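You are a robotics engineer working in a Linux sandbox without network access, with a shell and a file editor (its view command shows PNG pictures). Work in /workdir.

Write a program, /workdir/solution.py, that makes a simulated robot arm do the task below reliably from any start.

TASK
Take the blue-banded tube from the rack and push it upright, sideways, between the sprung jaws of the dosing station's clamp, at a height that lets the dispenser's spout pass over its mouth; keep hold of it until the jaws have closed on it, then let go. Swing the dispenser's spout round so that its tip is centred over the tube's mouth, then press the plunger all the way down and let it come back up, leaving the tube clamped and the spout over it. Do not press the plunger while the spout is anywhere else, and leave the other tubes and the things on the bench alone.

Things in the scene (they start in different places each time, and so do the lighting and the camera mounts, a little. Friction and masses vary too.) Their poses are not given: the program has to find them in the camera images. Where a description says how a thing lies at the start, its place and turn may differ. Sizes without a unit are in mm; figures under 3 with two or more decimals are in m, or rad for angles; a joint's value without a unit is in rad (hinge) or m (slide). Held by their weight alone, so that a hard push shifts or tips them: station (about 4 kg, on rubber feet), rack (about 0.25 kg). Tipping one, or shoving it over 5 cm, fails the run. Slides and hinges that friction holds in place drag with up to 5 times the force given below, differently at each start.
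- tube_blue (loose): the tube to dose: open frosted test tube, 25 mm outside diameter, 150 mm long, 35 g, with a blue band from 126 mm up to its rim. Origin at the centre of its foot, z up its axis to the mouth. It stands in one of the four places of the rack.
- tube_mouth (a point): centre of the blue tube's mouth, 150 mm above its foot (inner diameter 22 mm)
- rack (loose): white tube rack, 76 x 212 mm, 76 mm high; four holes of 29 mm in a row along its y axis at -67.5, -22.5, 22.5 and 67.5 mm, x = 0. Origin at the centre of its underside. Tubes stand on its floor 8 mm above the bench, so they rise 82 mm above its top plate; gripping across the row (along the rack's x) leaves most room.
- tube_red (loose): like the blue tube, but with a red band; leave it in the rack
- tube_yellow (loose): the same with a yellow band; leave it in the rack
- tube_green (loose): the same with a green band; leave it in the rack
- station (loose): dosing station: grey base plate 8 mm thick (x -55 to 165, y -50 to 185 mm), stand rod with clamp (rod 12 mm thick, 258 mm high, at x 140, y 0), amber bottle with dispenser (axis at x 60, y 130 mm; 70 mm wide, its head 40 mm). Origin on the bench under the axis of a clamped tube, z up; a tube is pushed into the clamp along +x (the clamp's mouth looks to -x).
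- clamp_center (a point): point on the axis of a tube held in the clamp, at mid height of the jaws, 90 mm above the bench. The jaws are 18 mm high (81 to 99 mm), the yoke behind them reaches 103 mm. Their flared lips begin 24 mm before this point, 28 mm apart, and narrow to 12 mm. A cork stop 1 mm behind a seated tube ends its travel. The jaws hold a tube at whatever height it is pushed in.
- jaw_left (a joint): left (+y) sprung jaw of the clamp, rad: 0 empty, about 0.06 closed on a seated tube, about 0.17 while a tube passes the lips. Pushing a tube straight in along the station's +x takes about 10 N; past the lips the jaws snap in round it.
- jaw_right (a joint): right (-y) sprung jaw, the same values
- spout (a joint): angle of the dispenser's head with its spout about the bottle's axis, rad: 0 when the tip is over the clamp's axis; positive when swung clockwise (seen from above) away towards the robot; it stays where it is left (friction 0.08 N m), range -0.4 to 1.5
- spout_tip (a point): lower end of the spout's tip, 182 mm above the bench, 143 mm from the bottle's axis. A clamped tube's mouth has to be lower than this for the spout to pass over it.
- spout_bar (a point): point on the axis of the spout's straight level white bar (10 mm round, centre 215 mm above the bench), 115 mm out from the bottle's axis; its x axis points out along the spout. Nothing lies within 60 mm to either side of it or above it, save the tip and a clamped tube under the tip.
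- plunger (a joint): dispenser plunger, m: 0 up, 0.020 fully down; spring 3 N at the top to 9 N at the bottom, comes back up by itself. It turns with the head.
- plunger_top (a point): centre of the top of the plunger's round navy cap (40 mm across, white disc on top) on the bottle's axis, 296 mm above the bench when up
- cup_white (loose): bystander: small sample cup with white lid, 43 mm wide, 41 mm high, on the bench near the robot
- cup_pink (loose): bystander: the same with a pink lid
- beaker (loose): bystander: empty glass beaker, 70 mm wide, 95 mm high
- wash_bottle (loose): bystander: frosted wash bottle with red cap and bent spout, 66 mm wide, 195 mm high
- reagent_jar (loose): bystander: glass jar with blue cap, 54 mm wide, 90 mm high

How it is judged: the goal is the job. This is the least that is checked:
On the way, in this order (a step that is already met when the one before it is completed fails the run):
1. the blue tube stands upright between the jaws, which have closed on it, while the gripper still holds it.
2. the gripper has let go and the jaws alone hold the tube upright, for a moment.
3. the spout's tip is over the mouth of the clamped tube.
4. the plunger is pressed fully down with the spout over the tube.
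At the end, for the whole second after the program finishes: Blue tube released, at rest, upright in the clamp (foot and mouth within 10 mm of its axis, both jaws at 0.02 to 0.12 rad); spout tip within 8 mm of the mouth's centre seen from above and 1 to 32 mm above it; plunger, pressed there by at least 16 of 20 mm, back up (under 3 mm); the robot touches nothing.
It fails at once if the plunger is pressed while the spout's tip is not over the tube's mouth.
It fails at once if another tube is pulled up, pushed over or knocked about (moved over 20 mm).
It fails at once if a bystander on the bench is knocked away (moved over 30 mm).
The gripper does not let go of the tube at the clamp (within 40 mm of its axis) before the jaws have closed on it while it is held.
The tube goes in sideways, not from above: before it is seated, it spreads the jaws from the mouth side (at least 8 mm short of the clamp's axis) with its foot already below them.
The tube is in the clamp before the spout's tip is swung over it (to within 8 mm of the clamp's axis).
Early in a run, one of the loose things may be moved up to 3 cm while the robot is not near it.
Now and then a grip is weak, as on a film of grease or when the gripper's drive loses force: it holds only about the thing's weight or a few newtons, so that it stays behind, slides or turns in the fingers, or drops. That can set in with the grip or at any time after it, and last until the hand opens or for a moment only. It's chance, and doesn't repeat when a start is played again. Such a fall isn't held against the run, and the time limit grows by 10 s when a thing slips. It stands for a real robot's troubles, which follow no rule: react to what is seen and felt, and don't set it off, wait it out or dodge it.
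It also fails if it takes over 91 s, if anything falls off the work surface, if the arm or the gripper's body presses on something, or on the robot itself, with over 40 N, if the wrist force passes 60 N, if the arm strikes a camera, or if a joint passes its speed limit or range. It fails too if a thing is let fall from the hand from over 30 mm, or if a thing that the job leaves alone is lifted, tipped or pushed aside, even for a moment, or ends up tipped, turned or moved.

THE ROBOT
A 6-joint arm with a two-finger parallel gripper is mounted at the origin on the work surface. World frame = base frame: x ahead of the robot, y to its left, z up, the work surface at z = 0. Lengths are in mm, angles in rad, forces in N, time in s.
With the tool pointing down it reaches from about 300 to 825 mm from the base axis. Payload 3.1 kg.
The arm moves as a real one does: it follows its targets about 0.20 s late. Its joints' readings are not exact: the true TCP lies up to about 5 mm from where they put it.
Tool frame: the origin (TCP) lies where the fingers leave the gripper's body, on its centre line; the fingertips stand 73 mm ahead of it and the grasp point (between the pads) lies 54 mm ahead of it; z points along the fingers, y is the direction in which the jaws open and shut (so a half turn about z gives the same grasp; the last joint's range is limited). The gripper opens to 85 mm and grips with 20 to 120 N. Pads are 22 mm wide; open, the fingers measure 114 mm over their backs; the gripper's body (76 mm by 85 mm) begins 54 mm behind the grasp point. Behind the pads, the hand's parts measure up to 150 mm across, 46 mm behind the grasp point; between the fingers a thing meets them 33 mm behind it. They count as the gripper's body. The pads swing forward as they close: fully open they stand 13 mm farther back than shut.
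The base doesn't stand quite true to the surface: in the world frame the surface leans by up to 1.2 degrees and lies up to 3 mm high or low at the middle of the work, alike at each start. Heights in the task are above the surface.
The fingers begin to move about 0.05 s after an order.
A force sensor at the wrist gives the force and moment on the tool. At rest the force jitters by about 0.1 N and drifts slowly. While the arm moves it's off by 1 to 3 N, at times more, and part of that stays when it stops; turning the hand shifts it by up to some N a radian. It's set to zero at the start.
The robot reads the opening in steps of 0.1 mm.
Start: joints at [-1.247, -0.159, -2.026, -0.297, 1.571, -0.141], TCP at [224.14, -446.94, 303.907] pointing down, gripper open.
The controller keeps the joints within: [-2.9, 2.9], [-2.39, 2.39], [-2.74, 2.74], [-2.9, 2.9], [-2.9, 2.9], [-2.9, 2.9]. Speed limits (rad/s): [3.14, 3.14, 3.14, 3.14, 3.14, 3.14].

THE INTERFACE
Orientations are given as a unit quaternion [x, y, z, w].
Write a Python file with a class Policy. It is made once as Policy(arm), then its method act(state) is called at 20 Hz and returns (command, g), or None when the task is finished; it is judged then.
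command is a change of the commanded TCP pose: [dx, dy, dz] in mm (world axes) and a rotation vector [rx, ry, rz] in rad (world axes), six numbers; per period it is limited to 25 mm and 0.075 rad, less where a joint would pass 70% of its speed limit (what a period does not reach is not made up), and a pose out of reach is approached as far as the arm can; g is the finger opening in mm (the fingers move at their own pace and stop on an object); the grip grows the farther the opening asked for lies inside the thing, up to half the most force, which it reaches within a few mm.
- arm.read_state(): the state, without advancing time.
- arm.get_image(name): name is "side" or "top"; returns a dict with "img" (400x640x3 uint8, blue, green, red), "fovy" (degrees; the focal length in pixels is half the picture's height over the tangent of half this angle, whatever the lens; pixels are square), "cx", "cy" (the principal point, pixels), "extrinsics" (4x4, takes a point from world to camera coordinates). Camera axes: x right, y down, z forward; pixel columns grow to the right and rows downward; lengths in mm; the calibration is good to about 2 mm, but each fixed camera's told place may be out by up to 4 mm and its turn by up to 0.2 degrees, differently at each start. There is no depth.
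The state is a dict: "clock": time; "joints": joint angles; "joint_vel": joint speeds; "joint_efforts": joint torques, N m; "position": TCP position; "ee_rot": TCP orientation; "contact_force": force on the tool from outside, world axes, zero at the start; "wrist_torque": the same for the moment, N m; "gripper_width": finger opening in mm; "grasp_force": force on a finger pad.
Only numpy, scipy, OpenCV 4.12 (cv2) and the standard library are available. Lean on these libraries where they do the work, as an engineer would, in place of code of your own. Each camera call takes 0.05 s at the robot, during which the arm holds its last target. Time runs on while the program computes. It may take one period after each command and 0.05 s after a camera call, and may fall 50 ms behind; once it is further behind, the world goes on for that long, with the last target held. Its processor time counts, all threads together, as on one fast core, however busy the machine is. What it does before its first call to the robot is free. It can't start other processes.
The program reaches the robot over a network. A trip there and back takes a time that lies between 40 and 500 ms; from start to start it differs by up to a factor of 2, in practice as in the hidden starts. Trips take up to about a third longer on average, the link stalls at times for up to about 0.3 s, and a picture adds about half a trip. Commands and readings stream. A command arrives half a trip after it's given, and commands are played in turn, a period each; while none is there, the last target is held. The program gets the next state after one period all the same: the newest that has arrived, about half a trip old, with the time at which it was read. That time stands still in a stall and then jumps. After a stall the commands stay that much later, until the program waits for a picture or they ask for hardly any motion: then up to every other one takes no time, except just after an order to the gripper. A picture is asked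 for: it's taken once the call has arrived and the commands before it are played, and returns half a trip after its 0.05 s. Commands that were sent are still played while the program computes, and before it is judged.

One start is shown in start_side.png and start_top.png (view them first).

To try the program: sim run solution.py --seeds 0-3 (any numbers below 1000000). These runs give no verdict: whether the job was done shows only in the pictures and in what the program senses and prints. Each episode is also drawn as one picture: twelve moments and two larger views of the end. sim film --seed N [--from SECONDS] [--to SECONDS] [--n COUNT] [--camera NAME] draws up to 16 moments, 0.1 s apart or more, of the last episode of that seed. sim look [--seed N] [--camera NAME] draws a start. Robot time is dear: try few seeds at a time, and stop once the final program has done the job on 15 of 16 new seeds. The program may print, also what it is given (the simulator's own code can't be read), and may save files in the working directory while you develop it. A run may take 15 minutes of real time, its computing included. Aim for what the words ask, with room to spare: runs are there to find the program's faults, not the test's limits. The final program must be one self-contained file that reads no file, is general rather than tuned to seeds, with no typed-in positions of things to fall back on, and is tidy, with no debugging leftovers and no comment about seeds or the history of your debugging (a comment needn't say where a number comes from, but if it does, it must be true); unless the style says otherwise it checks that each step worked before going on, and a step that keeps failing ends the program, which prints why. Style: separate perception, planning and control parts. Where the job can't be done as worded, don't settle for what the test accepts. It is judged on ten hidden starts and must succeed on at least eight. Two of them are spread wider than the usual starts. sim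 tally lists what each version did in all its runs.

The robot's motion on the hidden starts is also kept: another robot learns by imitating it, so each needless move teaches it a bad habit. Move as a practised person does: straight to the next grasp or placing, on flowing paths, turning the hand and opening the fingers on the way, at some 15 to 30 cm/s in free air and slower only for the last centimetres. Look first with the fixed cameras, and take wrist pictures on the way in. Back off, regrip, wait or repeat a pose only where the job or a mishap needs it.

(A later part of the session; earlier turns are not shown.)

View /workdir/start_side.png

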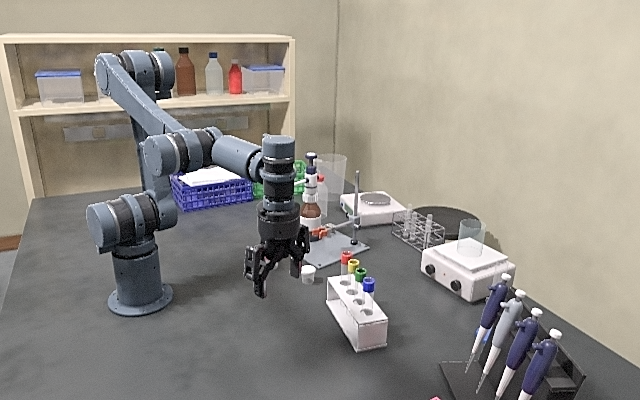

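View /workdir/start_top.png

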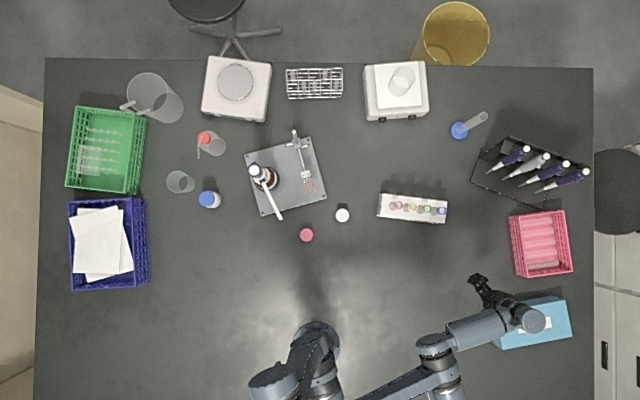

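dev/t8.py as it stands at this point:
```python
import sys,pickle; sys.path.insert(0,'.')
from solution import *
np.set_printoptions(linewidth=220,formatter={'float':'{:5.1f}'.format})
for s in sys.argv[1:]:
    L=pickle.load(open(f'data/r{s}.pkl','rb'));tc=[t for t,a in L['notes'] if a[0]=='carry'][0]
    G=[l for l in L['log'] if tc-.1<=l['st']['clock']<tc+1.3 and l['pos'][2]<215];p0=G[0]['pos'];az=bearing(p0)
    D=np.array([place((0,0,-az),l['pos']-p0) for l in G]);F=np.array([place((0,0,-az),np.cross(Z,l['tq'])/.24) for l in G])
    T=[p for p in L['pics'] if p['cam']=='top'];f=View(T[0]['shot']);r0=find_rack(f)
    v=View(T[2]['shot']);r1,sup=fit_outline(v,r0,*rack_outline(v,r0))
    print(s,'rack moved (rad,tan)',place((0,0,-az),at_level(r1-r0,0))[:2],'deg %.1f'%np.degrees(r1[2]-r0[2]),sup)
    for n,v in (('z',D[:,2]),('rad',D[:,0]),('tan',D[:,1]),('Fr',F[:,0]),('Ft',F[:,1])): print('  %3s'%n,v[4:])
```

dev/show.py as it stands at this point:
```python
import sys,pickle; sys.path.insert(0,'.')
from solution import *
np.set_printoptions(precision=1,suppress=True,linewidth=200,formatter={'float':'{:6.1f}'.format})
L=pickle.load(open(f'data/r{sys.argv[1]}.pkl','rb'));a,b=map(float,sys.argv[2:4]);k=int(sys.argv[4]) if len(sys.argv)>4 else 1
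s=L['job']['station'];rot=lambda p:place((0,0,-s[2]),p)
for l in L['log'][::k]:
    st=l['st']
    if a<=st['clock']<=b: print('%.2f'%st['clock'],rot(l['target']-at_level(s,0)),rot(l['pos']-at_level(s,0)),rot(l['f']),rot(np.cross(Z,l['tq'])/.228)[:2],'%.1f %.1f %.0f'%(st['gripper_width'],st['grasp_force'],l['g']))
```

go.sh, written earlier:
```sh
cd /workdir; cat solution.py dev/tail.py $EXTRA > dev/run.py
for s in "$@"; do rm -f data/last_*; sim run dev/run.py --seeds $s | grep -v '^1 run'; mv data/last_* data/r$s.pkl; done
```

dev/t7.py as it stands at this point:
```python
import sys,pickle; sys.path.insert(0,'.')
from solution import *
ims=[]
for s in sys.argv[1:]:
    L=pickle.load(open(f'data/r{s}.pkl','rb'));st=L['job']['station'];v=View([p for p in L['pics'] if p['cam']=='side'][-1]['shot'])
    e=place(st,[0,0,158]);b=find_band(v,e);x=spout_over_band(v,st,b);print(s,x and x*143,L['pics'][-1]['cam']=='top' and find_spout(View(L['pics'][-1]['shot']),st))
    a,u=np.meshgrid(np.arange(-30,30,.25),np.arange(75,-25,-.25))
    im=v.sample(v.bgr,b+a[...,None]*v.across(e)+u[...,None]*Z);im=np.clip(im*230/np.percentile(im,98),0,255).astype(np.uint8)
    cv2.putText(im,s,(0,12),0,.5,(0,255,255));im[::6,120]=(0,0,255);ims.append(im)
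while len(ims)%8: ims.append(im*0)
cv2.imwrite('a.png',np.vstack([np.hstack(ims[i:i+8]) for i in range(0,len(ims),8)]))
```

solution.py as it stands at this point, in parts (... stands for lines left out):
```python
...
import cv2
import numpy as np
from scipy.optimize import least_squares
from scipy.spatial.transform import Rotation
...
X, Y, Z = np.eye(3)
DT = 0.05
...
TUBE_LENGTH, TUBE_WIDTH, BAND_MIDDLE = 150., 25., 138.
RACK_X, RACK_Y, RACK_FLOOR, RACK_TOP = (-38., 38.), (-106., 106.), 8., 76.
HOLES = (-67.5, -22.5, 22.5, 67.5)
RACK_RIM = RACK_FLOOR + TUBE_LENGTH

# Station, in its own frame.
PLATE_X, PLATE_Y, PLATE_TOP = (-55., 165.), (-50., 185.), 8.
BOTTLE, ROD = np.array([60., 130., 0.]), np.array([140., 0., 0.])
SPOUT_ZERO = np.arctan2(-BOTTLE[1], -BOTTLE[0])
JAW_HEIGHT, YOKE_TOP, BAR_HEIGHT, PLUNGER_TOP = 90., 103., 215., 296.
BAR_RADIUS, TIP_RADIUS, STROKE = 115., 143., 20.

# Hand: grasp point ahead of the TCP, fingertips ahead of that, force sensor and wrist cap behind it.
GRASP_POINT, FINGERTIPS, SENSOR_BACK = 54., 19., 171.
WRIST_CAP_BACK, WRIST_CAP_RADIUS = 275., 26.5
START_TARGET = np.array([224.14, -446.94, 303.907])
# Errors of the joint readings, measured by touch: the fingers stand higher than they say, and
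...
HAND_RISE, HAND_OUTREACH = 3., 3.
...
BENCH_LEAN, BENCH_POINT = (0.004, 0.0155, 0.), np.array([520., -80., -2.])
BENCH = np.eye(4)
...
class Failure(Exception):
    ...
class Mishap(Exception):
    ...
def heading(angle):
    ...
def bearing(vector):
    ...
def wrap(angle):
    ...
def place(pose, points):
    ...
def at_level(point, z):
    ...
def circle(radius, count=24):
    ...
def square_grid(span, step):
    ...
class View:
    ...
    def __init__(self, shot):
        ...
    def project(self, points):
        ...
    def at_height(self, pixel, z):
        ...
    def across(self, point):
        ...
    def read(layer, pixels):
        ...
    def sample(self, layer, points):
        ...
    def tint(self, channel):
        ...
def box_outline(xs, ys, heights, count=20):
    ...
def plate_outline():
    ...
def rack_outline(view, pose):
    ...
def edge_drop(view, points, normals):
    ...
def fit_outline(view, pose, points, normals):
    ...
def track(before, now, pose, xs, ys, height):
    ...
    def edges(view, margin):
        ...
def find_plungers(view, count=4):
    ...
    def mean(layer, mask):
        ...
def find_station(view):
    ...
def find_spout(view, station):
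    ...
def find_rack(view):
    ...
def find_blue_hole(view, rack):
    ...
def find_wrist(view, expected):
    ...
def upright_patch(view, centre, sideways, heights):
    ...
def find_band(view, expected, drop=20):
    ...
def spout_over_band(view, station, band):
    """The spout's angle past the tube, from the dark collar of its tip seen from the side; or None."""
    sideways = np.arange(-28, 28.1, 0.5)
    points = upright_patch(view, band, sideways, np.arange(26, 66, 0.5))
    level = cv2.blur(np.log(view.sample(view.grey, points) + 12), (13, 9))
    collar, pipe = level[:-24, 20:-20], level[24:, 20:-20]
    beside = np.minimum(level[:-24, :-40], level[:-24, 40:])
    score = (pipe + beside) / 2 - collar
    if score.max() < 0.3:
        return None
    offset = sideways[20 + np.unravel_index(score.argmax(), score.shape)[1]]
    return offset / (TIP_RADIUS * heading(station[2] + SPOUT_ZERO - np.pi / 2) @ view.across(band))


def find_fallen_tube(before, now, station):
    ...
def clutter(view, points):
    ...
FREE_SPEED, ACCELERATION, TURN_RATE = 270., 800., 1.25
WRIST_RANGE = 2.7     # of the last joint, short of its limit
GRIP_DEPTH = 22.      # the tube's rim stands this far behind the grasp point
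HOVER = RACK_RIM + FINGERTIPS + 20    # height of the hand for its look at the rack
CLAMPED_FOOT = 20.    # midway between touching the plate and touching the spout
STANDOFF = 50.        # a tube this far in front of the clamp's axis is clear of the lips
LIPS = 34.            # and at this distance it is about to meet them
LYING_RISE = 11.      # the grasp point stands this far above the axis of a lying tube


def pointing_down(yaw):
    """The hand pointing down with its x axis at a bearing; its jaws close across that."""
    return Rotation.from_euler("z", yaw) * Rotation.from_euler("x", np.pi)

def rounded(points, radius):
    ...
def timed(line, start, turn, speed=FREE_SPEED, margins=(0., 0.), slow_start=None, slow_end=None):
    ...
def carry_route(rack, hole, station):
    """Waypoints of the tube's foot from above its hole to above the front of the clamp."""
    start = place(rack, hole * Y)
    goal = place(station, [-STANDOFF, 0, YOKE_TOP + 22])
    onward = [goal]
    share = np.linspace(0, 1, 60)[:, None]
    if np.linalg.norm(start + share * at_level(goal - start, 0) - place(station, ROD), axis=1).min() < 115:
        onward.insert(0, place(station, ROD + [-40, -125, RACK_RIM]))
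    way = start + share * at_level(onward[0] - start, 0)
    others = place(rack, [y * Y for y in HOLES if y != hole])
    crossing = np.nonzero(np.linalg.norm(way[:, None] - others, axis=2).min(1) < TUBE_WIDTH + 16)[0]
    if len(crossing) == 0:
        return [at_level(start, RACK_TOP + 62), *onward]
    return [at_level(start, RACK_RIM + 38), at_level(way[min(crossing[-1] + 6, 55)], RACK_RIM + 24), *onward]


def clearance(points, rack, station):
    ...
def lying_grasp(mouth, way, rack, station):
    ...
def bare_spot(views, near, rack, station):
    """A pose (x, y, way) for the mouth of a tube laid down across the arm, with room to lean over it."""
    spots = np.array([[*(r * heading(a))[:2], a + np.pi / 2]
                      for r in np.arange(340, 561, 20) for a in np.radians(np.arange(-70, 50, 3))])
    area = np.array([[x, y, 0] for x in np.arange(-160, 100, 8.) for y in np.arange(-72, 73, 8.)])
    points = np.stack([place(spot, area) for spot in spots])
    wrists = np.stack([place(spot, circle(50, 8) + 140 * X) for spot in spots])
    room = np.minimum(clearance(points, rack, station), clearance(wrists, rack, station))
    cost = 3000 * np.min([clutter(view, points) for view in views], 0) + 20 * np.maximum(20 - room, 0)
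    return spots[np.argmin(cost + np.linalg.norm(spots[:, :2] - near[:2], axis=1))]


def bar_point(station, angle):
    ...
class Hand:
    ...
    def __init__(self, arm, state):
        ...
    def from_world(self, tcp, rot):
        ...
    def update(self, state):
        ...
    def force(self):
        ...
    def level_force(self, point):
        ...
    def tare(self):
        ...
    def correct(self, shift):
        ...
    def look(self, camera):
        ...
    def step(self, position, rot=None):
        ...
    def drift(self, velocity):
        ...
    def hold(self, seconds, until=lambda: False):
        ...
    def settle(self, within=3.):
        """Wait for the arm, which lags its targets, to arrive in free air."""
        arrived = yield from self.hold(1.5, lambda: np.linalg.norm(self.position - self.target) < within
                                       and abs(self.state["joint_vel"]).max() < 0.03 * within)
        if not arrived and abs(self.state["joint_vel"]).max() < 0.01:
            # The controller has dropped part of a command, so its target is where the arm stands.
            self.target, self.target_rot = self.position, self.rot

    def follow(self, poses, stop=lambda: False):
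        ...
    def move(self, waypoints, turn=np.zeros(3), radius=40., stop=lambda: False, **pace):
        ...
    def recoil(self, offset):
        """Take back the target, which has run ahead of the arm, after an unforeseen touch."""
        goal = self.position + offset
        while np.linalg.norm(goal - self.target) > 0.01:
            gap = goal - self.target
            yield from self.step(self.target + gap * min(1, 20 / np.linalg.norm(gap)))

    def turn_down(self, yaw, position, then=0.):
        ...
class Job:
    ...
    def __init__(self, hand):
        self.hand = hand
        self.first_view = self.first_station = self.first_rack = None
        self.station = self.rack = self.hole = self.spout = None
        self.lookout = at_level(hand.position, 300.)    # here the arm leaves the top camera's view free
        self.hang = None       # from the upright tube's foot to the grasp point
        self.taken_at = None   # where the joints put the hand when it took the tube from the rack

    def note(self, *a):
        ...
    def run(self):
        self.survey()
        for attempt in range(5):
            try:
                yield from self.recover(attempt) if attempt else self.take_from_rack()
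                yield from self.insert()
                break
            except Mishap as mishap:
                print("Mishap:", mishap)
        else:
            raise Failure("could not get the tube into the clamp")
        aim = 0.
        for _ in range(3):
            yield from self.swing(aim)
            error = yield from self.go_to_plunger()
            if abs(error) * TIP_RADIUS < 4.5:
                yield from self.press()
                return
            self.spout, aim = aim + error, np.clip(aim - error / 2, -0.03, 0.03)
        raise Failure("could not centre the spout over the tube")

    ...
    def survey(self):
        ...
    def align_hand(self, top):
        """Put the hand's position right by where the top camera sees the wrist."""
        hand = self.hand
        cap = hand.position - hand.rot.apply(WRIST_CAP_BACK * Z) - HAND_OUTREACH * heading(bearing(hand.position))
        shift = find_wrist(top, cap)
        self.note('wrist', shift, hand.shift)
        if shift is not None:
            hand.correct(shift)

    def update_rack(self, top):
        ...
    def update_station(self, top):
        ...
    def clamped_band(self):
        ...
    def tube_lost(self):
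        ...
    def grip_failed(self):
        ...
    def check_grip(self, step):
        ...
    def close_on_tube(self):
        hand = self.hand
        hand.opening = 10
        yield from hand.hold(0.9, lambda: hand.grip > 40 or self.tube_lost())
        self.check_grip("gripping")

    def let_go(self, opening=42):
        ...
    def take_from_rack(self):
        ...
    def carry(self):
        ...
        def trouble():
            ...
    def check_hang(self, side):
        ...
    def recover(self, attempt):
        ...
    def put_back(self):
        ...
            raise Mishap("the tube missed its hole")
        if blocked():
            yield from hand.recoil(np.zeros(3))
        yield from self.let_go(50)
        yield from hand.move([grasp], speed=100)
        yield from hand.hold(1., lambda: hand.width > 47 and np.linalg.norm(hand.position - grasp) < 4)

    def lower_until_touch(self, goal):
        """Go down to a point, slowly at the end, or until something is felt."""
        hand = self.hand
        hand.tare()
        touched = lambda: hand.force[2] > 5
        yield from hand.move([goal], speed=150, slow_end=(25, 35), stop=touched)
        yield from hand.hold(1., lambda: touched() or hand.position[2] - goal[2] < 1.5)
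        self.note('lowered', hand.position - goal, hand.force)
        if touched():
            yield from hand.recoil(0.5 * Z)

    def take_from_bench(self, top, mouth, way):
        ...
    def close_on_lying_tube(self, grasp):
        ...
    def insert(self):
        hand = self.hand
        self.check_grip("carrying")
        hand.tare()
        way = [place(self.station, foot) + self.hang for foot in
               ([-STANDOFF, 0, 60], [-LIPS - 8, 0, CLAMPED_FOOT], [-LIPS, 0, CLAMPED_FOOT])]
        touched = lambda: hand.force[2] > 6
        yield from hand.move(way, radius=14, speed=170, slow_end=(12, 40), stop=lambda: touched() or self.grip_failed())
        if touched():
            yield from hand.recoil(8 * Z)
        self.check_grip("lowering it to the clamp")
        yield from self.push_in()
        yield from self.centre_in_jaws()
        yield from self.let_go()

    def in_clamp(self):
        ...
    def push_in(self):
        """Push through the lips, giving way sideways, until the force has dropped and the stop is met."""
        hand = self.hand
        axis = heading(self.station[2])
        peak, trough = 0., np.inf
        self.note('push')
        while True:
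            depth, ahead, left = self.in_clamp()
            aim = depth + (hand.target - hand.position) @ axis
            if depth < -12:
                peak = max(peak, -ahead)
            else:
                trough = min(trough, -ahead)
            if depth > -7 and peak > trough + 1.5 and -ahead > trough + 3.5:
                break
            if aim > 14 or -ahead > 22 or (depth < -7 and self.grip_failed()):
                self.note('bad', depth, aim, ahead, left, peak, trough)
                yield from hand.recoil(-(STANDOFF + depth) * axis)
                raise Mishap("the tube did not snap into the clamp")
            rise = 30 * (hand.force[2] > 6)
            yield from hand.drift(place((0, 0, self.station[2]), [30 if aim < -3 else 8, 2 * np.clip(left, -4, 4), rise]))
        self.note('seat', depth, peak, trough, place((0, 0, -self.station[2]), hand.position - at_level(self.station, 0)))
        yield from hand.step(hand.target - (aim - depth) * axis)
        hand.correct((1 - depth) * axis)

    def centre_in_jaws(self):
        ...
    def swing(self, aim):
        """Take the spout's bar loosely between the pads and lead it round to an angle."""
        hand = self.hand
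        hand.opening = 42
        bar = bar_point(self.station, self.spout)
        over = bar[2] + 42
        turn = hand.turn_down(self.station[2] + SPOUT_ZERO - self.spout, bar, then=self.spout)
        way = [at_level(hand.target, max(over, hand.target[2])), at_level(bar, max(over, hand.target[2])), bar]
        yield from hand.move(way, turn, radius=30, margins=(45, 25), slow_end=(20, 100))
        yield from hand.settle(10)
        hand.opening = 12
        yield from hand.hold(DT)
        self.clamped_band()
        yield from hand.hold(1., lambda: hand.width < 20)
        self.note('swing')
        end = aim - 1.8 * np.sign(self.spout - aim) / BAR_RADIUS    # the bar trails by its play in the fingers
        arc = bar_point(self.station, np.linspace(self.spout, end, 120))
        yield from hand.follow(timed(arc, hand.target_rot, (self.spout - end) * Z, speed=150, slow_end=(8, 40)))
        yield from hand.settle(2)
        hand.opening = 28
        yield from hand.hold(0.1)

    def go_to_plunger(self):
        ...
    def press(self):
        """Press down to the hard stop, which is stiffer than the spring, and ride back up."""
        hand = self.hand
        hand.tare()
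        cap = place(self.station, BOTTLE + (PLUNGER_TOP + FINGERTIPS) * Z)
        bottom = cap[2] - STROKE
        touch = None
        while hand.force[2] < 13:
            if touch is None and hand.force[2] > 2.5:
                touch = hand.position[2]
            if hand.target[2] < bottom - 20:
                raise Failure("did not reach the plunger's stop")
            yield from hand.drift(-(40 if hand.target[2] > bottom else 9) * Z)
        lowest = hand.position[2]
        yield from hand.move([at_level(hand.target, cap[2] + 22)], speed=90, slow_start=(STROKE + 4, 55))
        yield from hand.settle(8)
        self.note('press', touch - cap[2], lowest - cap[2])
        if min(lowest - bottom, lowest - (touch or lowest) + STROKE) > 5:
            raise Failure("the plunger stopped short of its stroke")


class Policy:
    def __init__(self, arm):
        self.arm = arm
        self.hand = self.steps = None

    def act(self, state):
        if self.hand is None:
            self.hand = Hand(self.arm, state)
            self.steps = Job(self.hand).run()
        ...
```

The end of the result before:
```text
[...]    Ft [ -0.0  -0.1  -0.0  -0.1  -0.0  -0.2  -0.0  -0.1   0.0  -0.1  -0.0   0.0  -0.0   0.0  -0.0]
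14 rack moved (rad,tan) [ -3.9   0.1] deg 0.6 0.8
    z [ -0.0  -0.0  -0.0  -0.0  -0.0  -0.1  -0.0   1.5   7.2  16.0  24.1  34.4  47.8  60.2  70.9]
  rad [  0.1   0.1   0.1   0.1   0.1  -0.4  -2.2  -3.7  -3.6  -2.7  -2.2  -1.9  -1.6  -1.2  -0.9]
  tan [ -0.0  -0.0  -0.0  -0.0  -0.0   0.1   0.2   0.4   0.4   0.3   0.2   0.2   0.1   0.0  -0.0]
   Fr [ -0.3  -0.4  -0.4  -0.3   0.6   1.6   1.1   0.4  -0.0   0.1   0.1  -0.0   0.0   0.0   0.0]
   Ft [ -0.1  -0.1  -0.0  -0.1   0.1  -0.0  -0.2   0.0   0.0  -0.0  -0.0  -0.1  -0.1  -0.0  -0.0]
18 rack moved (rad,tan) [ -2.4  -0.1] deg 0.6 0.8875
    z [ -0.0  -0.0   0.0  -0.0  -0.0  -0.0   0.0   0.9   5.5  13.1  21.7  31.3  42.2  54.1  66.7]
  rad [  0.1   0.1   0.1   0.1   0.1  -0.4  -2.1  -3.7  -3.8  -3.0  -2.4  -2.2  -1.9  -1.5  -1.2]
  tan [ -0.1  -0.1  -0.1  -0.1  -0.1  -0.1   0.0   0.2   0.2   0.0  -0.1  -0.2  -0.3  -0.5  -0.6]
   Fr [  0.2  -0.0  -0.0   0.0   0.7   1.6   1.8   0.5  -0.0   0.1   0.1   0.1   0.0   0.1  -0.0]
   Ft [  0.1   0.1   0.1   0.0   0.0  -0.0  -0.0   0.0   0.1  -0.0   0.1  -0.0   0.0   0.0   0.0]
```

```bash
cd /workdir; python3 - <<'E'
s=open('solution.py').read()
def rep(a,b):
    global s
    assert s.count(a)==1,a
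    s=s.replace(a,b)
rep('''    if len(crossing) == 0:
        return [at_level(start, RACK_TOP + 62), *onward]
    return [at_level(start, RACK_RIM + 38), at_level(way[min(crossing[-1] + 6, 55)], RACK_RIM + 24), *onward]
''','''    lead = at_level(start + LIFT_LEAD * heading(bearing(start)), RACK_FLOOR + 1)
    if len(crossing) == 0:
        return [lead, at_level(start, RACK_TOP + 62), *onward]
    past = way[min(crossing[-1] + 6, 55)]
    return [lead, at_level(start, RACK_RIM + 38), at_level(past, RACK_RIM + 24), *onward]
''')
rep("from above its hole to above","from its hole to above")
rep('''LYING_RISE = 11. ''','''LIFT_LEAD = 4.        # joint friction pulls the hand this far towards the base as a lift begins
LYING_RISE = 11. ''')
rep("np.arange(340, 561, 20)","np.arange(400, 561, 20)")
rep('''    wrists = np.stack([place(spot, circle(50, 8) + 140 * X) for spot in spots])
''','''    wrist = np.vstack([circle(50, 8) + [x, y, 0] for x, y in ((140, 0), (140, 100), (140, 200), (40, 200))])
    wrists = np.stack([place(spot, wrist) for spot in spots])
''')
open('solution.py','w').write(s)
E
F='drawn\|printed\|survey\|push$\|swing$'
echo "DROP_AT=0.25;MODE='weak'" > dev/cfg.py; EXTRA="dev/cfg.py dev/drop.py" bash dev/go.sh 2 | grep -v "$F"
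echo "DROP_AT=1.7;MODE='weak'" > dev/cfg.py; EXTRA="dev/cfg.py dev/drop.py" bash dev/go.sh 11 | grep -v "$F"
echo "DROP_AT=0.2;MODE='drop'" > dev/cfg.py; EXTRA="dev/cfg.py dev/drop.py" bash dev/go.sh 8 | grep -v "$F"
bash dev/go.sh 14 | grep -v "$F"; python3 dev/t8.py 11 14; sim tally | tail -5
```

```text
seed 2: ran (25.91 s, 0.1 s of it while the program computed)
  peaks (forces smoothed over 0.04 s; joint_speed as a share of its limit): {'wrist_N': 21.64, 'joint_speed': 0.45}
    2.44 wrist [6.5 0.5 0. ] [0. 0. 3.]
    2.44 rack [0. 0. 0.]
    3.45 close [ 0.9  -0.09  3.19]
    3.85 carry
    Mishap: weak grip while carrying
    8.14 put back [0.33 0.56 2.97] [0.04 0.13 0.17]
    8.89 carry
    11.79 band [-6.47  2.93 -1.23]
    11.97 wrist [0. 1. 0.] [6.5 0.5 3. ]
    11.97 station [15.51 10.92  0.  ] [14.72 10.11  0.  ] 0.8125
    14.47 seat -1.4974026117429464 6.806200496234576 -2.35979242865265 [ -1.5   -1.33 148.74]
    15.18 centred -6.175228715061529 -0.5697867381552192
    21.95 tip 1.212257621221143 [-3.83  1.94  0.05]
    24.49 press -1.277373634312994 -20.300695777382145
seed 11: ran (29.84 s, 0.1 s of it while the program computed)
  peaks (forces smoothed over 0.04 s; joint_speed as a share of its limit): {'wrist_N': 21.09, 'joint_speed': 0.44}
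    2.79 wrist [-0.5  0.   0. ] [0. 0. 3.]
    2.79 rack [0. 0. 0.]
    3.94 close [0.69 0.04 1.18]
    4.34 carry
    6.86 band [-0.44  0.21  2.75]
    7.02 wrist [-4. -1.  0.] [-0.5  0.   3. ]
    7.02 station [-8.81 27.25  0.  ] [-8.54 25.67 -0.  ] 0.75
    Mishap: weak grip while carrying
    11.42 put back [0.02 0.28 2.16] [-0.45 -0.07 -0.27]
    12.06 carry
    14.64 band [ 1.98 -0.91  3.37]
    14.80 wrist [3.5 0.  0. ] [-4.5 -1.   3. ]
    14.80 station [-0.28  1.58  0.  ] [-0.1   0.12 -0.  ] 0.775
    17.89 seat 1.570392501237738 7.25881663569705 -1.7193347738206746 [  1.57  -0.68 147.58]
    19.30 centred -1.9656047324468553 -0.3035093329677748
    25.70 tip -14.904594339494665 [ 3.19 -1.62  3.65]
    28.47 press -0.9380264485806151 -20.331060166291024
seed 8: ran (30.06 s, 0.11 s of it while the program computed)
  peaks (forces smoothed over 0.04 s; joint_speed as a share of its limit): {'wrist_N': 36.05, 'joint_speed': 0.44}
    2.72 wrist [ 2.  -2.5  0. ] [0. 0. 3.]
    2.72 rack [0. 0. 0.]
    3.61 close [-0.15 -0.17  4.79]
    3.96 carry
    Mishap: weak grip while carrying
    7.71 put back [  1.01  -1.95 101.45] [-0.93  0.27  5.49]
    Mishap: the tube missed its hole
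    10.62 put back [ 0.72 -1.41 34.34] [-3.08  1.15 17.36]
    12.17 carry
    15.25 band [ 5.11 -2.26 -1.52]
    15.43 wrist [0.5 1.5 0. ] [ 2.  -2.5  3. ]
    15.43 station [15.93  2.53  0.  ] [15.78  2.75  0.  ] 0.7875
    18.38 seat -0.06072594075817047 6.122277422320021 -2.4970853484166193 [ -0.06   1.43 144.01]
    18.88 centred -6.3858988254548175 0.7049415744623501
    26.48 tip -0.5242377292901911 [ 0.32 -0.16 -6.91]
    28.68 press -1.4473291173864027 -20.242114919125925
seed 14: ran (21.3 s, 0.1 s of it while the program computed)
  peaks (forces smoothed over 0.04 s; joint_speed as a share of its limit): {'wrist_N': 21.76, 'joint_speed': 0.44}
    3.07 wrist [0.5 3.5 0. ] [0. 0. 3.]
    3.07 rack [0. 0. 0.]
    3.97 close [-0.11  0.06  4.35]
    4.32 carry
    7.40 band [ 3.66 -1.41 -5.06]
    7.58 wrist [ 1.5 -0.5  0. ] [0.5 3.5 3. ]
    7.58 station [22.56 -6.27  0.  ] [21.17 -5.52  0.  ] 0.7125
    10.56 seat 1.7025637289857145 6.445148118820125 -2.5855094656449853 [  1.7   -1.56 147.82]
    10.82 centred -5.588044691050154 -0.6377854463786315
    17.47 tip 4.008339212281736 [ 2.39 -1.05 -7.06]
    19.92 press -1.0776383388415525 -20.209555078869926
11 rack moved (rad,tan) [ -0.8  -1.2] deg 0.7 0.9875
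    z [  0.2   0.2   0.1   0.1   0.1   0.1   0.9   3.8  10.3  17.2  24.2  36.0  47.6  60.0  72.9]
  rad [  0.1   0.1   0.2   0.2   0.1  -0.2  -0.8  -0.6   0.4   0.7   0.9   1.3   1.7   1.9   2.1]
  tan [ -0.0  -0.0  -0.1  -0.1  -0.1  -0.1   0.0  -0.1  -0.2  -0.3  -0.4  -0.5  -0.6  -0.6  -0.7]
   Fr [  0.1   0.0  -0.2  -0.2   0.9   0.5   0.6  -0.1   0.0  -0.0  -0.0   0.0   0.0   0.0   0.1]
   Ft [ -0.0  -0.0   0.2   0.2   0.3  -0.1   0.2  -0.0  -0.0  -0.1  -0.0  -0.0  -0.0  -0.0  -0.1]
14 rack moved (rad,tan) [ -0.1  -0.3] deg -0.1 0.8125
    z [ -0.0  -0.0  -0.1  -0.1  -0.1  -0.0   0.1   1.2   5.5  13.2  20.8  30.8  43.9  56.2  66.9]
  rad [  0.1   0.1   0.2   0.2   0.2   0.1  -0.3  -0.4  -0.1   0.7   1.2   1.5   1.7   1.9   2.0]
  tan [ -0.0  -0.0  -0.1  -0.1  -0.1   0.0   0.0   0.0  -0.0  -0.1  -0.2  -0.3  -0.3  -0.3  -0.4]
   Fr [ -0.3  -0.4  -1.0  -1.2  -0.5   0.6  -0.0   1.1  -0.0   0.1   0.1   0.1   0.1   0.0   0.0]
   Ft [ -0.1  -0.1  -0.1  -0.1  -0.0   0.0  -0.0   0.1  -0.0  -0.0   0.0   0.0   0.0   0.0  -0.0]
version 8, dev/run.py: 1 runs, on seeds 2; peak wrist force 22 N, highest fall 0 mm, largest shift of a thing to be left alone 0 mm
version 9, dev/run.py: 1 runs, on seeds 11; peak wrist force 21 N, highest fall 0 mm, largest shift of a thing to be left alone 0 mm
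version 10, dev/run.py: 1 runs, on seeds 8; peak wrist force 36 N, highest fall 0 mm, largest shift of a thing to be left alone 2 mm
version 11, dev/run.py: 1 runs, on seeds 14; peak wrist force 22 N, highest fall 0 mm, largest shift of a thing to be left alone 0 mm
The program as it stands hasn't run.
```

```bash
cd /workdir; python3 dev/show.py 8 15.4 18.5 4; cat > dev/t9.py <<'E'
import sys,pickle,glob; sys.path.insert(0,'.')
from solution import *
np.set_printoptions(precision=1,suppress=True,linewidth=200)
ims=[]
for s in (11,4,2,14):
  L=pickle.load(open(f'data/r{s}.pkl','rb'))
  for p in [p for p in L['pics'][1:] if p['cam']=='top'][:4]:
    v=View(p['shot']);q=p['pos']-p['shift']+3*Z;c=q-p['rot'].apply(275*Z)-3*heading(bearing(q));d=find_wrist(v,c);print(s,q,d)
    if d is None: continue
    g=square_grid(50,.4)[::-1,::-1];im=np.clip(v.sample(v.bgr,c+g)*1.3,0,255).astype(np.uint8)
    for u in circle(26.5,36)+d: cv2.circle(im,(int(125-u[1]/.4),int(125-u[0]/.4)),1,(0,0,255),-1)
    cv2.putText(im,str(s),(0,12),0,.5,(0,255,255));ims.append(im)
while len(ims)%6: ims.append(im*0)
cv2.imwrite('a.png',np.vstack([np.hstack(ims[i:i+6]) for i in range(0,len(ims),6)]))
E
python3 dev/t9.py
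```

View /workdir/a.png

```text
15.47 [ -64.2    2.9  249.3] [ -65.4    4.5  249.6] [  -0.1    0.1    0.1] [  -0.0   -0.0] 23.7 58.8 10
15.68 [ -57.9    1.6  222.3] [ -65.0    4.3  248.5] [   0.1    0.3    0.5] [  -0.0   -0.1] 23.7 58.8 10
15.88 [ -50.6    0.2  190.1] [ -61.4    3.3  233.0] [   0.2   -0.3    0.7] [  -0.1    0.0] 23.7 58.8 10
16.07 [ -44.4   -0.0  160.0] [ -54.9    2.0  203.8] [  -0.3   -0.4   -0.0] [  -0.0   -0.0] 23.7 58.8 10
16.27 [ -40.1    0.0  150.4] [ -48.4    1.2  173.3] [   0.1    0.2   -0.1] [   0.0   -0.1] 23.7 58.8 10
16.47 [ -34.0    0.0  148.0] [ -43.8    1.2  153.4] [  -0.1    0.5   -0.5] [   0.0   -0.1] 23.7 58.8 10
16.67 [ -28.0   -0.0  148.0] [ -40.9    2.1  142.7] [  -0.8    0.1   -0.7] [  -0.1   -0.0] 23.7 58.8 10
16.88 [ -22.0   -0.1  148.0] [ -33.3    1.6  143.1] [  -0.1    0.0   -0.2] [  -0.0   -0.1] 23.7 58.8 10
17.07 [ -16.0   -0.1  148.0] [ -26.0    1.2  144.4] [  -0.0    0.2    0.3] [  -0.0   -0.0] 23.7 58.8 10
17.27 [ -10.0    0.3  148.0] [ -20.8    0.0  143.9] [  -3.4    0.8    0.4] [  -3.3    0.7] 23.7 58.7 10
17.48 [  -4.0    0.4  148.0] [ -15.1   -0.2  143.4] [  -4.8   -0.3   -0.6] [  -4.3    0.2] 23.7 58.8 10
17.60 [  -1.3    0.5  148.0] [ -10.4    0.5  144.4] [  -2.2    0.0   -0.3] [  -1.7    0.2] 23.7 58.9 10
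17.88 [   0.3    0.4  148.0] [  -2.8    2.5  145.3] [   2.0   -0.2   -0.1] [   2.2   -0.5] 23.7 59.0 10
18.07 [   1.9    0.2  148.0] [  -1.4    2.5  144.9] [   2.3   -0.4    0.4] [   2.4   -0.5] 23.7 59.0 10
18.27 [   3.5   -0.0  148.0] [  -0.4    1.9  144.4] [   1.1   -0.5    1.0] [   1.1   -0.6] 23.7 59.0 10
18.48 [   1.0    0.7  148.0] [   1.2    1.3  143.3] [  -4.0    0.7    1.8] [  -3.7    0.9] 23.7 59.2 10
11 [ 406.6 -125.2  196.6] [-0.5  0.   0. ]
11 [530.8  -7.  252.9] [-4.5 -1.   0. ]
11 [526.2  20.6 252.9] [-1. -1.  0.]
11 [693.2  25.9 324.5] [-2.  0.  0.]
4 [ 615.6 -361.9  197.2] [-2.5  0.5  0. ]
4 [ 219.8 -442.4  300. ] [0.  3.5 0. ]
4 [ 220.4 -443.5  299.9] [-0.5  2.5  0. ]
4 [564.7   1.7 110.3] [-1.  -0.5  0. ]
2 [ 415.9 -253.   196.7] [6.5 0.5 0. ]
2 [470.9  -9.  253.1] [6.5 1.5 0. ]
14 [ 642.2 -188.4  197.1] [0.5 3.5 0. ]
14 [446.5 100.5 253.1] [1.  2.5 0. ]
```

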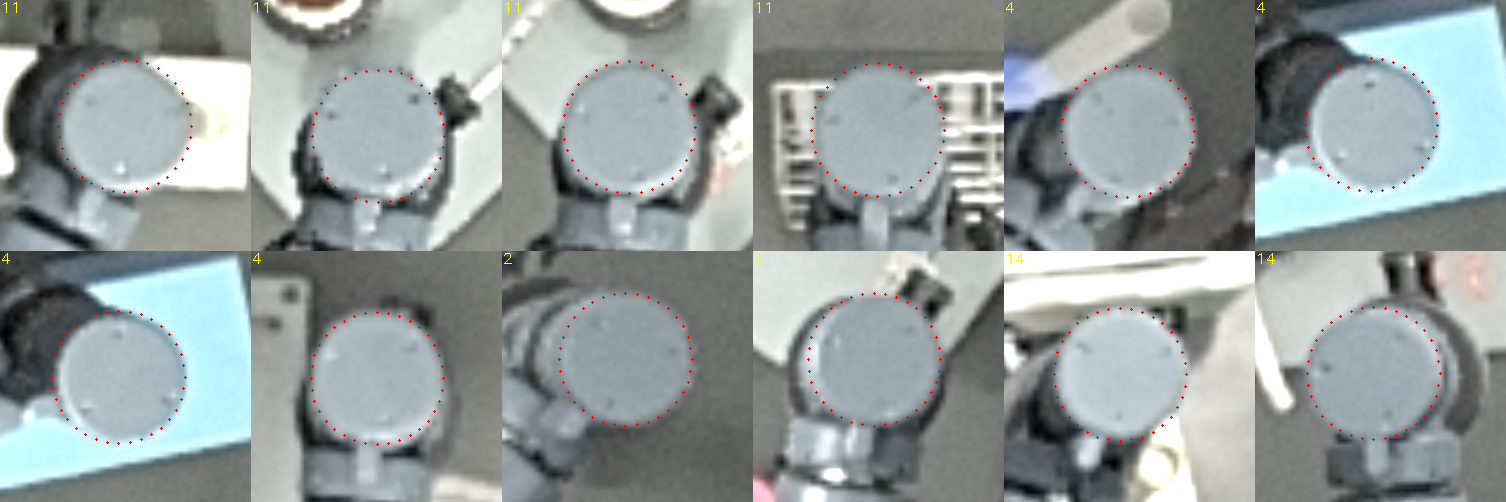

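```bash
cd /workdir; python3 - <<'E'
s=open('solution.py').read()
def rep(a,b):
    global s
    assert s.count(a)==1,a
    s=s.replace(a,b)
def sub(a,b,new):
    global s
    i=s.index(a);j=s.index(b,i);s=s[:i]+new+s[j:]
rep('''        if shift is not None:
            hand.correct(shift)
''','''        if shift is not None:
            hand.correct(shift * (0.5 if self.aligned else 1))    # later sightings are averaged in
            self.aligned = True
''')
rep('''        self.hang = None       #''','''        self.aligned = False
        self.hang = None       #''')
rep("min(1, 20 / np.linalg.norm(gap))","min(1, 14 / np.linalg.norm(gap))")
sub("        arrived = yield from self.hold(1.5","            # The controller",'''        def near(distance):
            return np.linalg.norm(self.position - self.target) < distance

        def slower(speed):
            return abs(self.state["joint_vel"]).max() < speed

        yield from self.hold(1.5, lambda: near(within) and slower(0.03 * within))
        if slower(0.01) and not near(max(within, 4)):
''')
rep('''        yield from hand.hold(0.9, lambda: hand.grip > 40 or self.tube_lost())
''','''        yield from hand.hold(1.5, lambda: hand.width < TUBE_WIDTH + 1.5)
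        yield from hand.hold(0.6, lambda: hand.grip > 40 or self.tube_lost())
''')
rep('''    def lower_until_touch(self, goal):
        """Go down to a point, slowly at the end, or until something is felt."""''','''    def lower_until_touch(self, goal, speed=150.):
        """Go down to a point, slowly at the end; returns True if something is felt on the way."""''')
rep("hand.move([goal], speed=150, slow_end","hand.move([goal], speed=speed, slow_end")
rep('''        if touched():
            yield from hand.recoil(0.5 * Z)
''','''        if not touched():
            return False
        yield from hand.recoil(0.5 * Z)
        return True
''')
sub('''        touched = lambda: hand.force[2] > 6
        yield from hand.move(way, radius=14''','''        yield from self.push_in()''','''        stopped = yield from hand.move(way, radius=14, speed=170, slow_end=(12, 40),
                                       stop=lambda: hand.force[2] > 7 or self.grip_failed())
        self.check_grip("lowering it to the clamp")
        if stopped:
            # The tube may hang lower than thought: feel for the plate and keep just above it.
            yield from hand.recoil(6 * Z)
            yield from hand.settle(3)
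            if (yield from self.lower_until_touch(way[1], speed=35)):
                if hand.target[2] > way[1][2] + 30:
                    raise Mishap("the tube met something in front of the clamp")
                yield from hand.move([hand.target + 8 * Z])
''')
rep('''or (depth < -7 and self.grip_failed()):''','''or self.tube_lost() or hand.width > TUBE_WIDTH + 3.5:''')
sub("            rise = 30 *","        self.note('seat'",'''            dragging = depth < -7 and hand.force[2] > 6
            velocity = [30 if aim < -3 else 8, 2 * np.clip(left, -4, 4), 15 * dragging]
            yield from hand.drift(place((0, 0, self.station[2]), velocity))
''')
rep("        hand.correct((1 - depth) * axis)","        hand.correct(np.clip(STOP_DEPTH - depth, -3, 3) * axis)")
rep("BAR_RADIUS, TIP_RADIUS, STROKE = 115., 143., 20.","BAR_RADIUS, TIP_RADIUS, STROKE, STOP_DEPTH = 115., 143., 20., 1.")
rep("np.clip(aim - error / 2, -0.03, 0.03)","np.clip(aim - 0.8 * error, -0.05, 0.05)")
rep('''        yield from hand.move(way, turn, radius=30, margins=(45, 25), slow_end=(20, 100))
''','''        if (yield from hand.move(way, turn, radius=30, margins=(45, 25), slow_end=(20, 100),
                                 stop=lambda: hand.force[2] > 15)):
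            yield from hand.recoil(20 * Z)
            raise Failure("the fingers met something on the way to the spout")
''')
sub("    sideways = np.arange(-28","    if score.max() < 0.3",'''    sideways, heights = np.arange(-28, 28.1, 0.5), np.arange(26, 66, 0.5)
    level = cv2.blur(np.log(view.sample(view.grey, upright_patch(view, band, sideways, heights)) + 12), (13, 9))
    # The collar is darker than what lies beside it and than the white pipe above, which is narrow too.
    left, middle, right = level[:, :-40], level[:, 20:-20], level[:, 40:]
    collar, pipe = slice(None, -24), slice(24, None)
    score = ((middle[pipe] + np.minimum(left, right)[collar]) / 2 - middle[collar]
             + np.maximum(middle - np.maximum(left, right), 0)[pipe]
             - 0.02 * abs(heights[collar, None] - COLLAR_HEIGHT + CLAMPED_FOOT + BAND_MIDDLE))
''')
rep("JAW_HEIGHT, YOKE_TOP, BAR_HEIGHT, PLUNGER_TOP = 90., 103., 215., 296.","JAW_HEIGHT, YOKE_TOP, COLLAR_HEIGHT, BAR_HEIGHT, PLUNGER_TOP = 90., 103., 193., 215., 296.")
sub("        touch = None\n","class Policy",'''        while hand.force[2] < 13:
            if hand.target[2] < bottom - 20:
                raise Failure("did not reach the plunger's stop")
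            yield from hand.drift(-(40 if hand.target[2] > bottom else 9) * Z)
        lowest = followed = hand.position[2]

        def clear():
            nonlocal followed
            if hand.force[2] > 1.5:
                followed = max(followed, hand.position[2])
            return hand.position[2] > cap[2] + 12

        yield from hand.move([at_level(hand.target, cap[2] + 22)], speed=90, slow_start=(STROKE + 4, 55), stop=clear)
        yield from hand.hold(1.5, clear)
        self.note('press', followed - cap[2], lowest - cap[2])
        if lowest > bottom + 5:
            raise Failure("the plunger stopped short of its stroke")
        if followed < lowest + STROKE / 2:
            raise Failure("the plunger did not follow the fingers back up")
        return cap[2] - lowest


''')
rep('''                yield from self.press()
                return
''','''                stroke = yield from self.press()
                print(f"Done: spout {abs(error) * TIP_RADIUS:.1f} mm off the tube, plunger pressed {stroke:.1f} mm")
                return
''')
open('solution.py','w').write(s)
E
python3 dev/t7.py 20 2 4 7 11 14 18 8; python3 - <<'E'
import sys,pickle; sys.path.insert(0,'/workdir')
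from solution import *
for s in (0,1,3,6,21):
    L=pickle.load(open(f'/workdir/data/r{s}.pkl','rb'));st=L['job']['station'];v=View(L['pics'][-2]['shot'])
    print(s,spout_over_band(v,st,find_band(v,place(st,[0,0,158])))*143)
E
F='drawn\|printed\|survey\|push$'
cat > dev/off.py <<'E'

_sw = Job.swing
def _sw2(self, aim):
    first = self.spout > .5
    yield from _sw(self, aim + .055 * first)
Job.swing = _sw2
E
EXTRA=dev/off.py bash dev/go.sh 5 | grep -v "$F"
echo "DROP_AT=1.6;MODE='drop'" > dev/cfg.py; EXTRA="dev/cfg.py dev/drop.py" bash dev/go.sh 9 | grep -v "$F"
echo "DROP_AT=3.7;MODE='drop'" > dev/cfg.py; EXTRA="dev/cfg.py dev/drop.py" bash dev/go.sh 12 | grep -v "$F"; sim tally | tail -4
```

```text
20 1.5995662872904728 False
2 1.212257621221143 False
4 -1.5047972471671387 False
7 2.048462191834257 False
11 -0.7097425875949841 -0.003339219725337613
14 -8.016678424563471 False
18 -0.5003190696100989 False
8 0.5242377292901911 False
0 -3.2496320497841538
1 -3.5065877911512233
3 -2.640272797563704
6 -3.104438552208718
21 1.1597331621444154
seed 5: ran (29.89 s, 0.1 s of it while the program computed)
  peaks (forces smoothed over 0.04 s; joint_speed as a share of its limit): {'wrist_N': 21.03, 'joint_speed': 0.44}
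    2.53 wrist [1.5 2.  0. ] [0. 0. 3.]
    2.53 rack [0. 0. 0.]
    3.48 close [1.35 0.06 4.16]
    3.83 carry
    6.66 band [ 1.22 -0.57  1.29]
    6.82 wrist [ 0. -2.  0.] [1.5 2.  3. ]
    6.82 station [-28.56  12.17   0.  ] [-25.92  11.74  -0.  ] 0.7625
    9.72 seat 0.18734370409445275 7.1189171896932635 -2.392726082471311 [  0.19  -0.75 147.57]
    10.07 centred -6.633386539315019 -0.5505695785938388
    12.91 swing
    16.46 tip 7.558665600187817 [-1.4   0.68  0.06]
    18.51 swing
    21.58 tip -8.062561109583664 [-1.38  0.67  0.01]
    23.57 swing
    26.06 tip -1.5117415629454227 [-1.45  0.71 -0.26]
    28.50 press -3.3773252067172734 -20.241879725911872
    Done: spout 1.5 mm off the tube, plunger pressed 20.2 mm
seed 9: ran (39.92 s, 0.29 s of it while the program computed)
  peaks (forces smoothed over 0.04 s; joint_speed as a share of its limit): {'wrist_N': 25.65, 'joint_speed': 0.48}
    2.66 wrist [6. 3. 0.] [0. 0. 3.]
    2.66 rack [0. 0. 0.]
    3.57 close [0.03 0.08 4.52]
    3.92 carry
    Mishap: lost the tube while carrying
    9.13 rack [0. 0. 0.]
    9.13 station [19.54  9.29  0.  ] [18.66  7.76  0.  ] 0.8
    9.13 search (array([393.03, 111.88,  12.5 ]), np.float64(2.210962514219989)) None
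    9.68 rack [0. 0. 0.]
    9.68 station [ 0.88  1.53 -0.  ] [ 0.01  0.11 -0.  ] 0.8
    9.68 search (array([392.85, 111.7 ,  12.5 ]), np.float64(2.212705482643787)) None
    13.90 wrist [ 2.  -0.5  0. ] [6. 3. 3.]
    15.65 lowered [ 0.02 -0.4   1.29] [-0.07 -0.1  -0.05]
    15.95 spot [301.88 262.42   2.29] 20.0
    20.23 lowered [0.95 0.56 3.4 ] [-1.12 -0.01 11.2 ]
    28.87 seat -1.0485108003019477 5.447539631311679 -2.3154359142549747 [ -1.05 -12.58 148.88]
    29.12 centred -3.1536943103381736 -0.7349513914999499
    31.96 swing
    35.77 tip -1.013306429453454 [-9.58  4.31 -4.05]
    38.52 press 0.0873534115976895 -20.23853182442332
    Done: spout 1.0 mm off the tube, plunger pressed 20.2 mm
seed 12: ran (33.64 s, 0.12 s of it while the program computed)
  peaks (forces smoothed over 0.04 s; joint_speed as a share of its limit): {'wrist_N': 33.12, 'joint_speed': 0.43}
    2.64 wrist [2.  3.5 0. ] [0. 0. 3.]
    2.64 rack [0. 0. 0.]
    3.74 close [0.66 0.19 3.38]
    4.14 carry
    6.58 band [-2.66  1.22 -1.5 ]
    6.78 wrist [ 0.5 -2.   0. ] [2.  3.5 3. ]
    6.78 station [-14.46   9.32   0.  ] [-13.27   8.88  -0.  ] 0.825
    8.18 bad -38.72448544329082 -25.00000000000004 -0.043041596912327056 -0.03601643789021618 0.043041596912327056 inf
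    Mishap: the tube did not snap into the clamp
    12.38 put back [ 1.05 -1.1  77.56] [-3.81  0.89 14.89]
    Mishap: the tube missed its hole
    16.13 put back [ 0.09 -0.02 10.57] [-2.45  1.75  6.44]
    17.48 carry
    19.85 band [-3.19  1.41 -1.36]
    20.08 wrist [ 0. -1.  0.] [2.25 2.5  3.  ]
    20.08 station [-1.19  0.43  0.  ] [-0.11  0.17 -0.  ] 0.825
    22.77 seat -0.6141881832914639 6.993870510597579 -2.501778748301627 [ -0.61  -0.09 148.32]
    23.04 centred -6.520954351956788 0.060996590843806306
    26.01 swing
    29.69 tip 1.001726265988506 [-6.29  3.04 -2.44]
    32.19 press -2.8475323227884246 -20.1778518172286
    Done: spout 1.0 mm off the tube, plunger pressed 20.2 mm
version 12, dev/run.py: 1 runs, on seeds 5; peak wrist force 21 N, highest fall 0 mm, largest shift of a thing to be left alone 0 mm
version 13, dev/run.py: 1 runs, on seeds 9; peak wrist force 26 N, highest fall 108 mm, largest shift of a thing to be left alone 0 mm
version 14, dev/run.py: 1 runs, on seeds 12; peak wrist force 33 N, highest fall 6 mm, largest shift of a thing to be left alone 2 mm
The program as it stands hasn't run.
```

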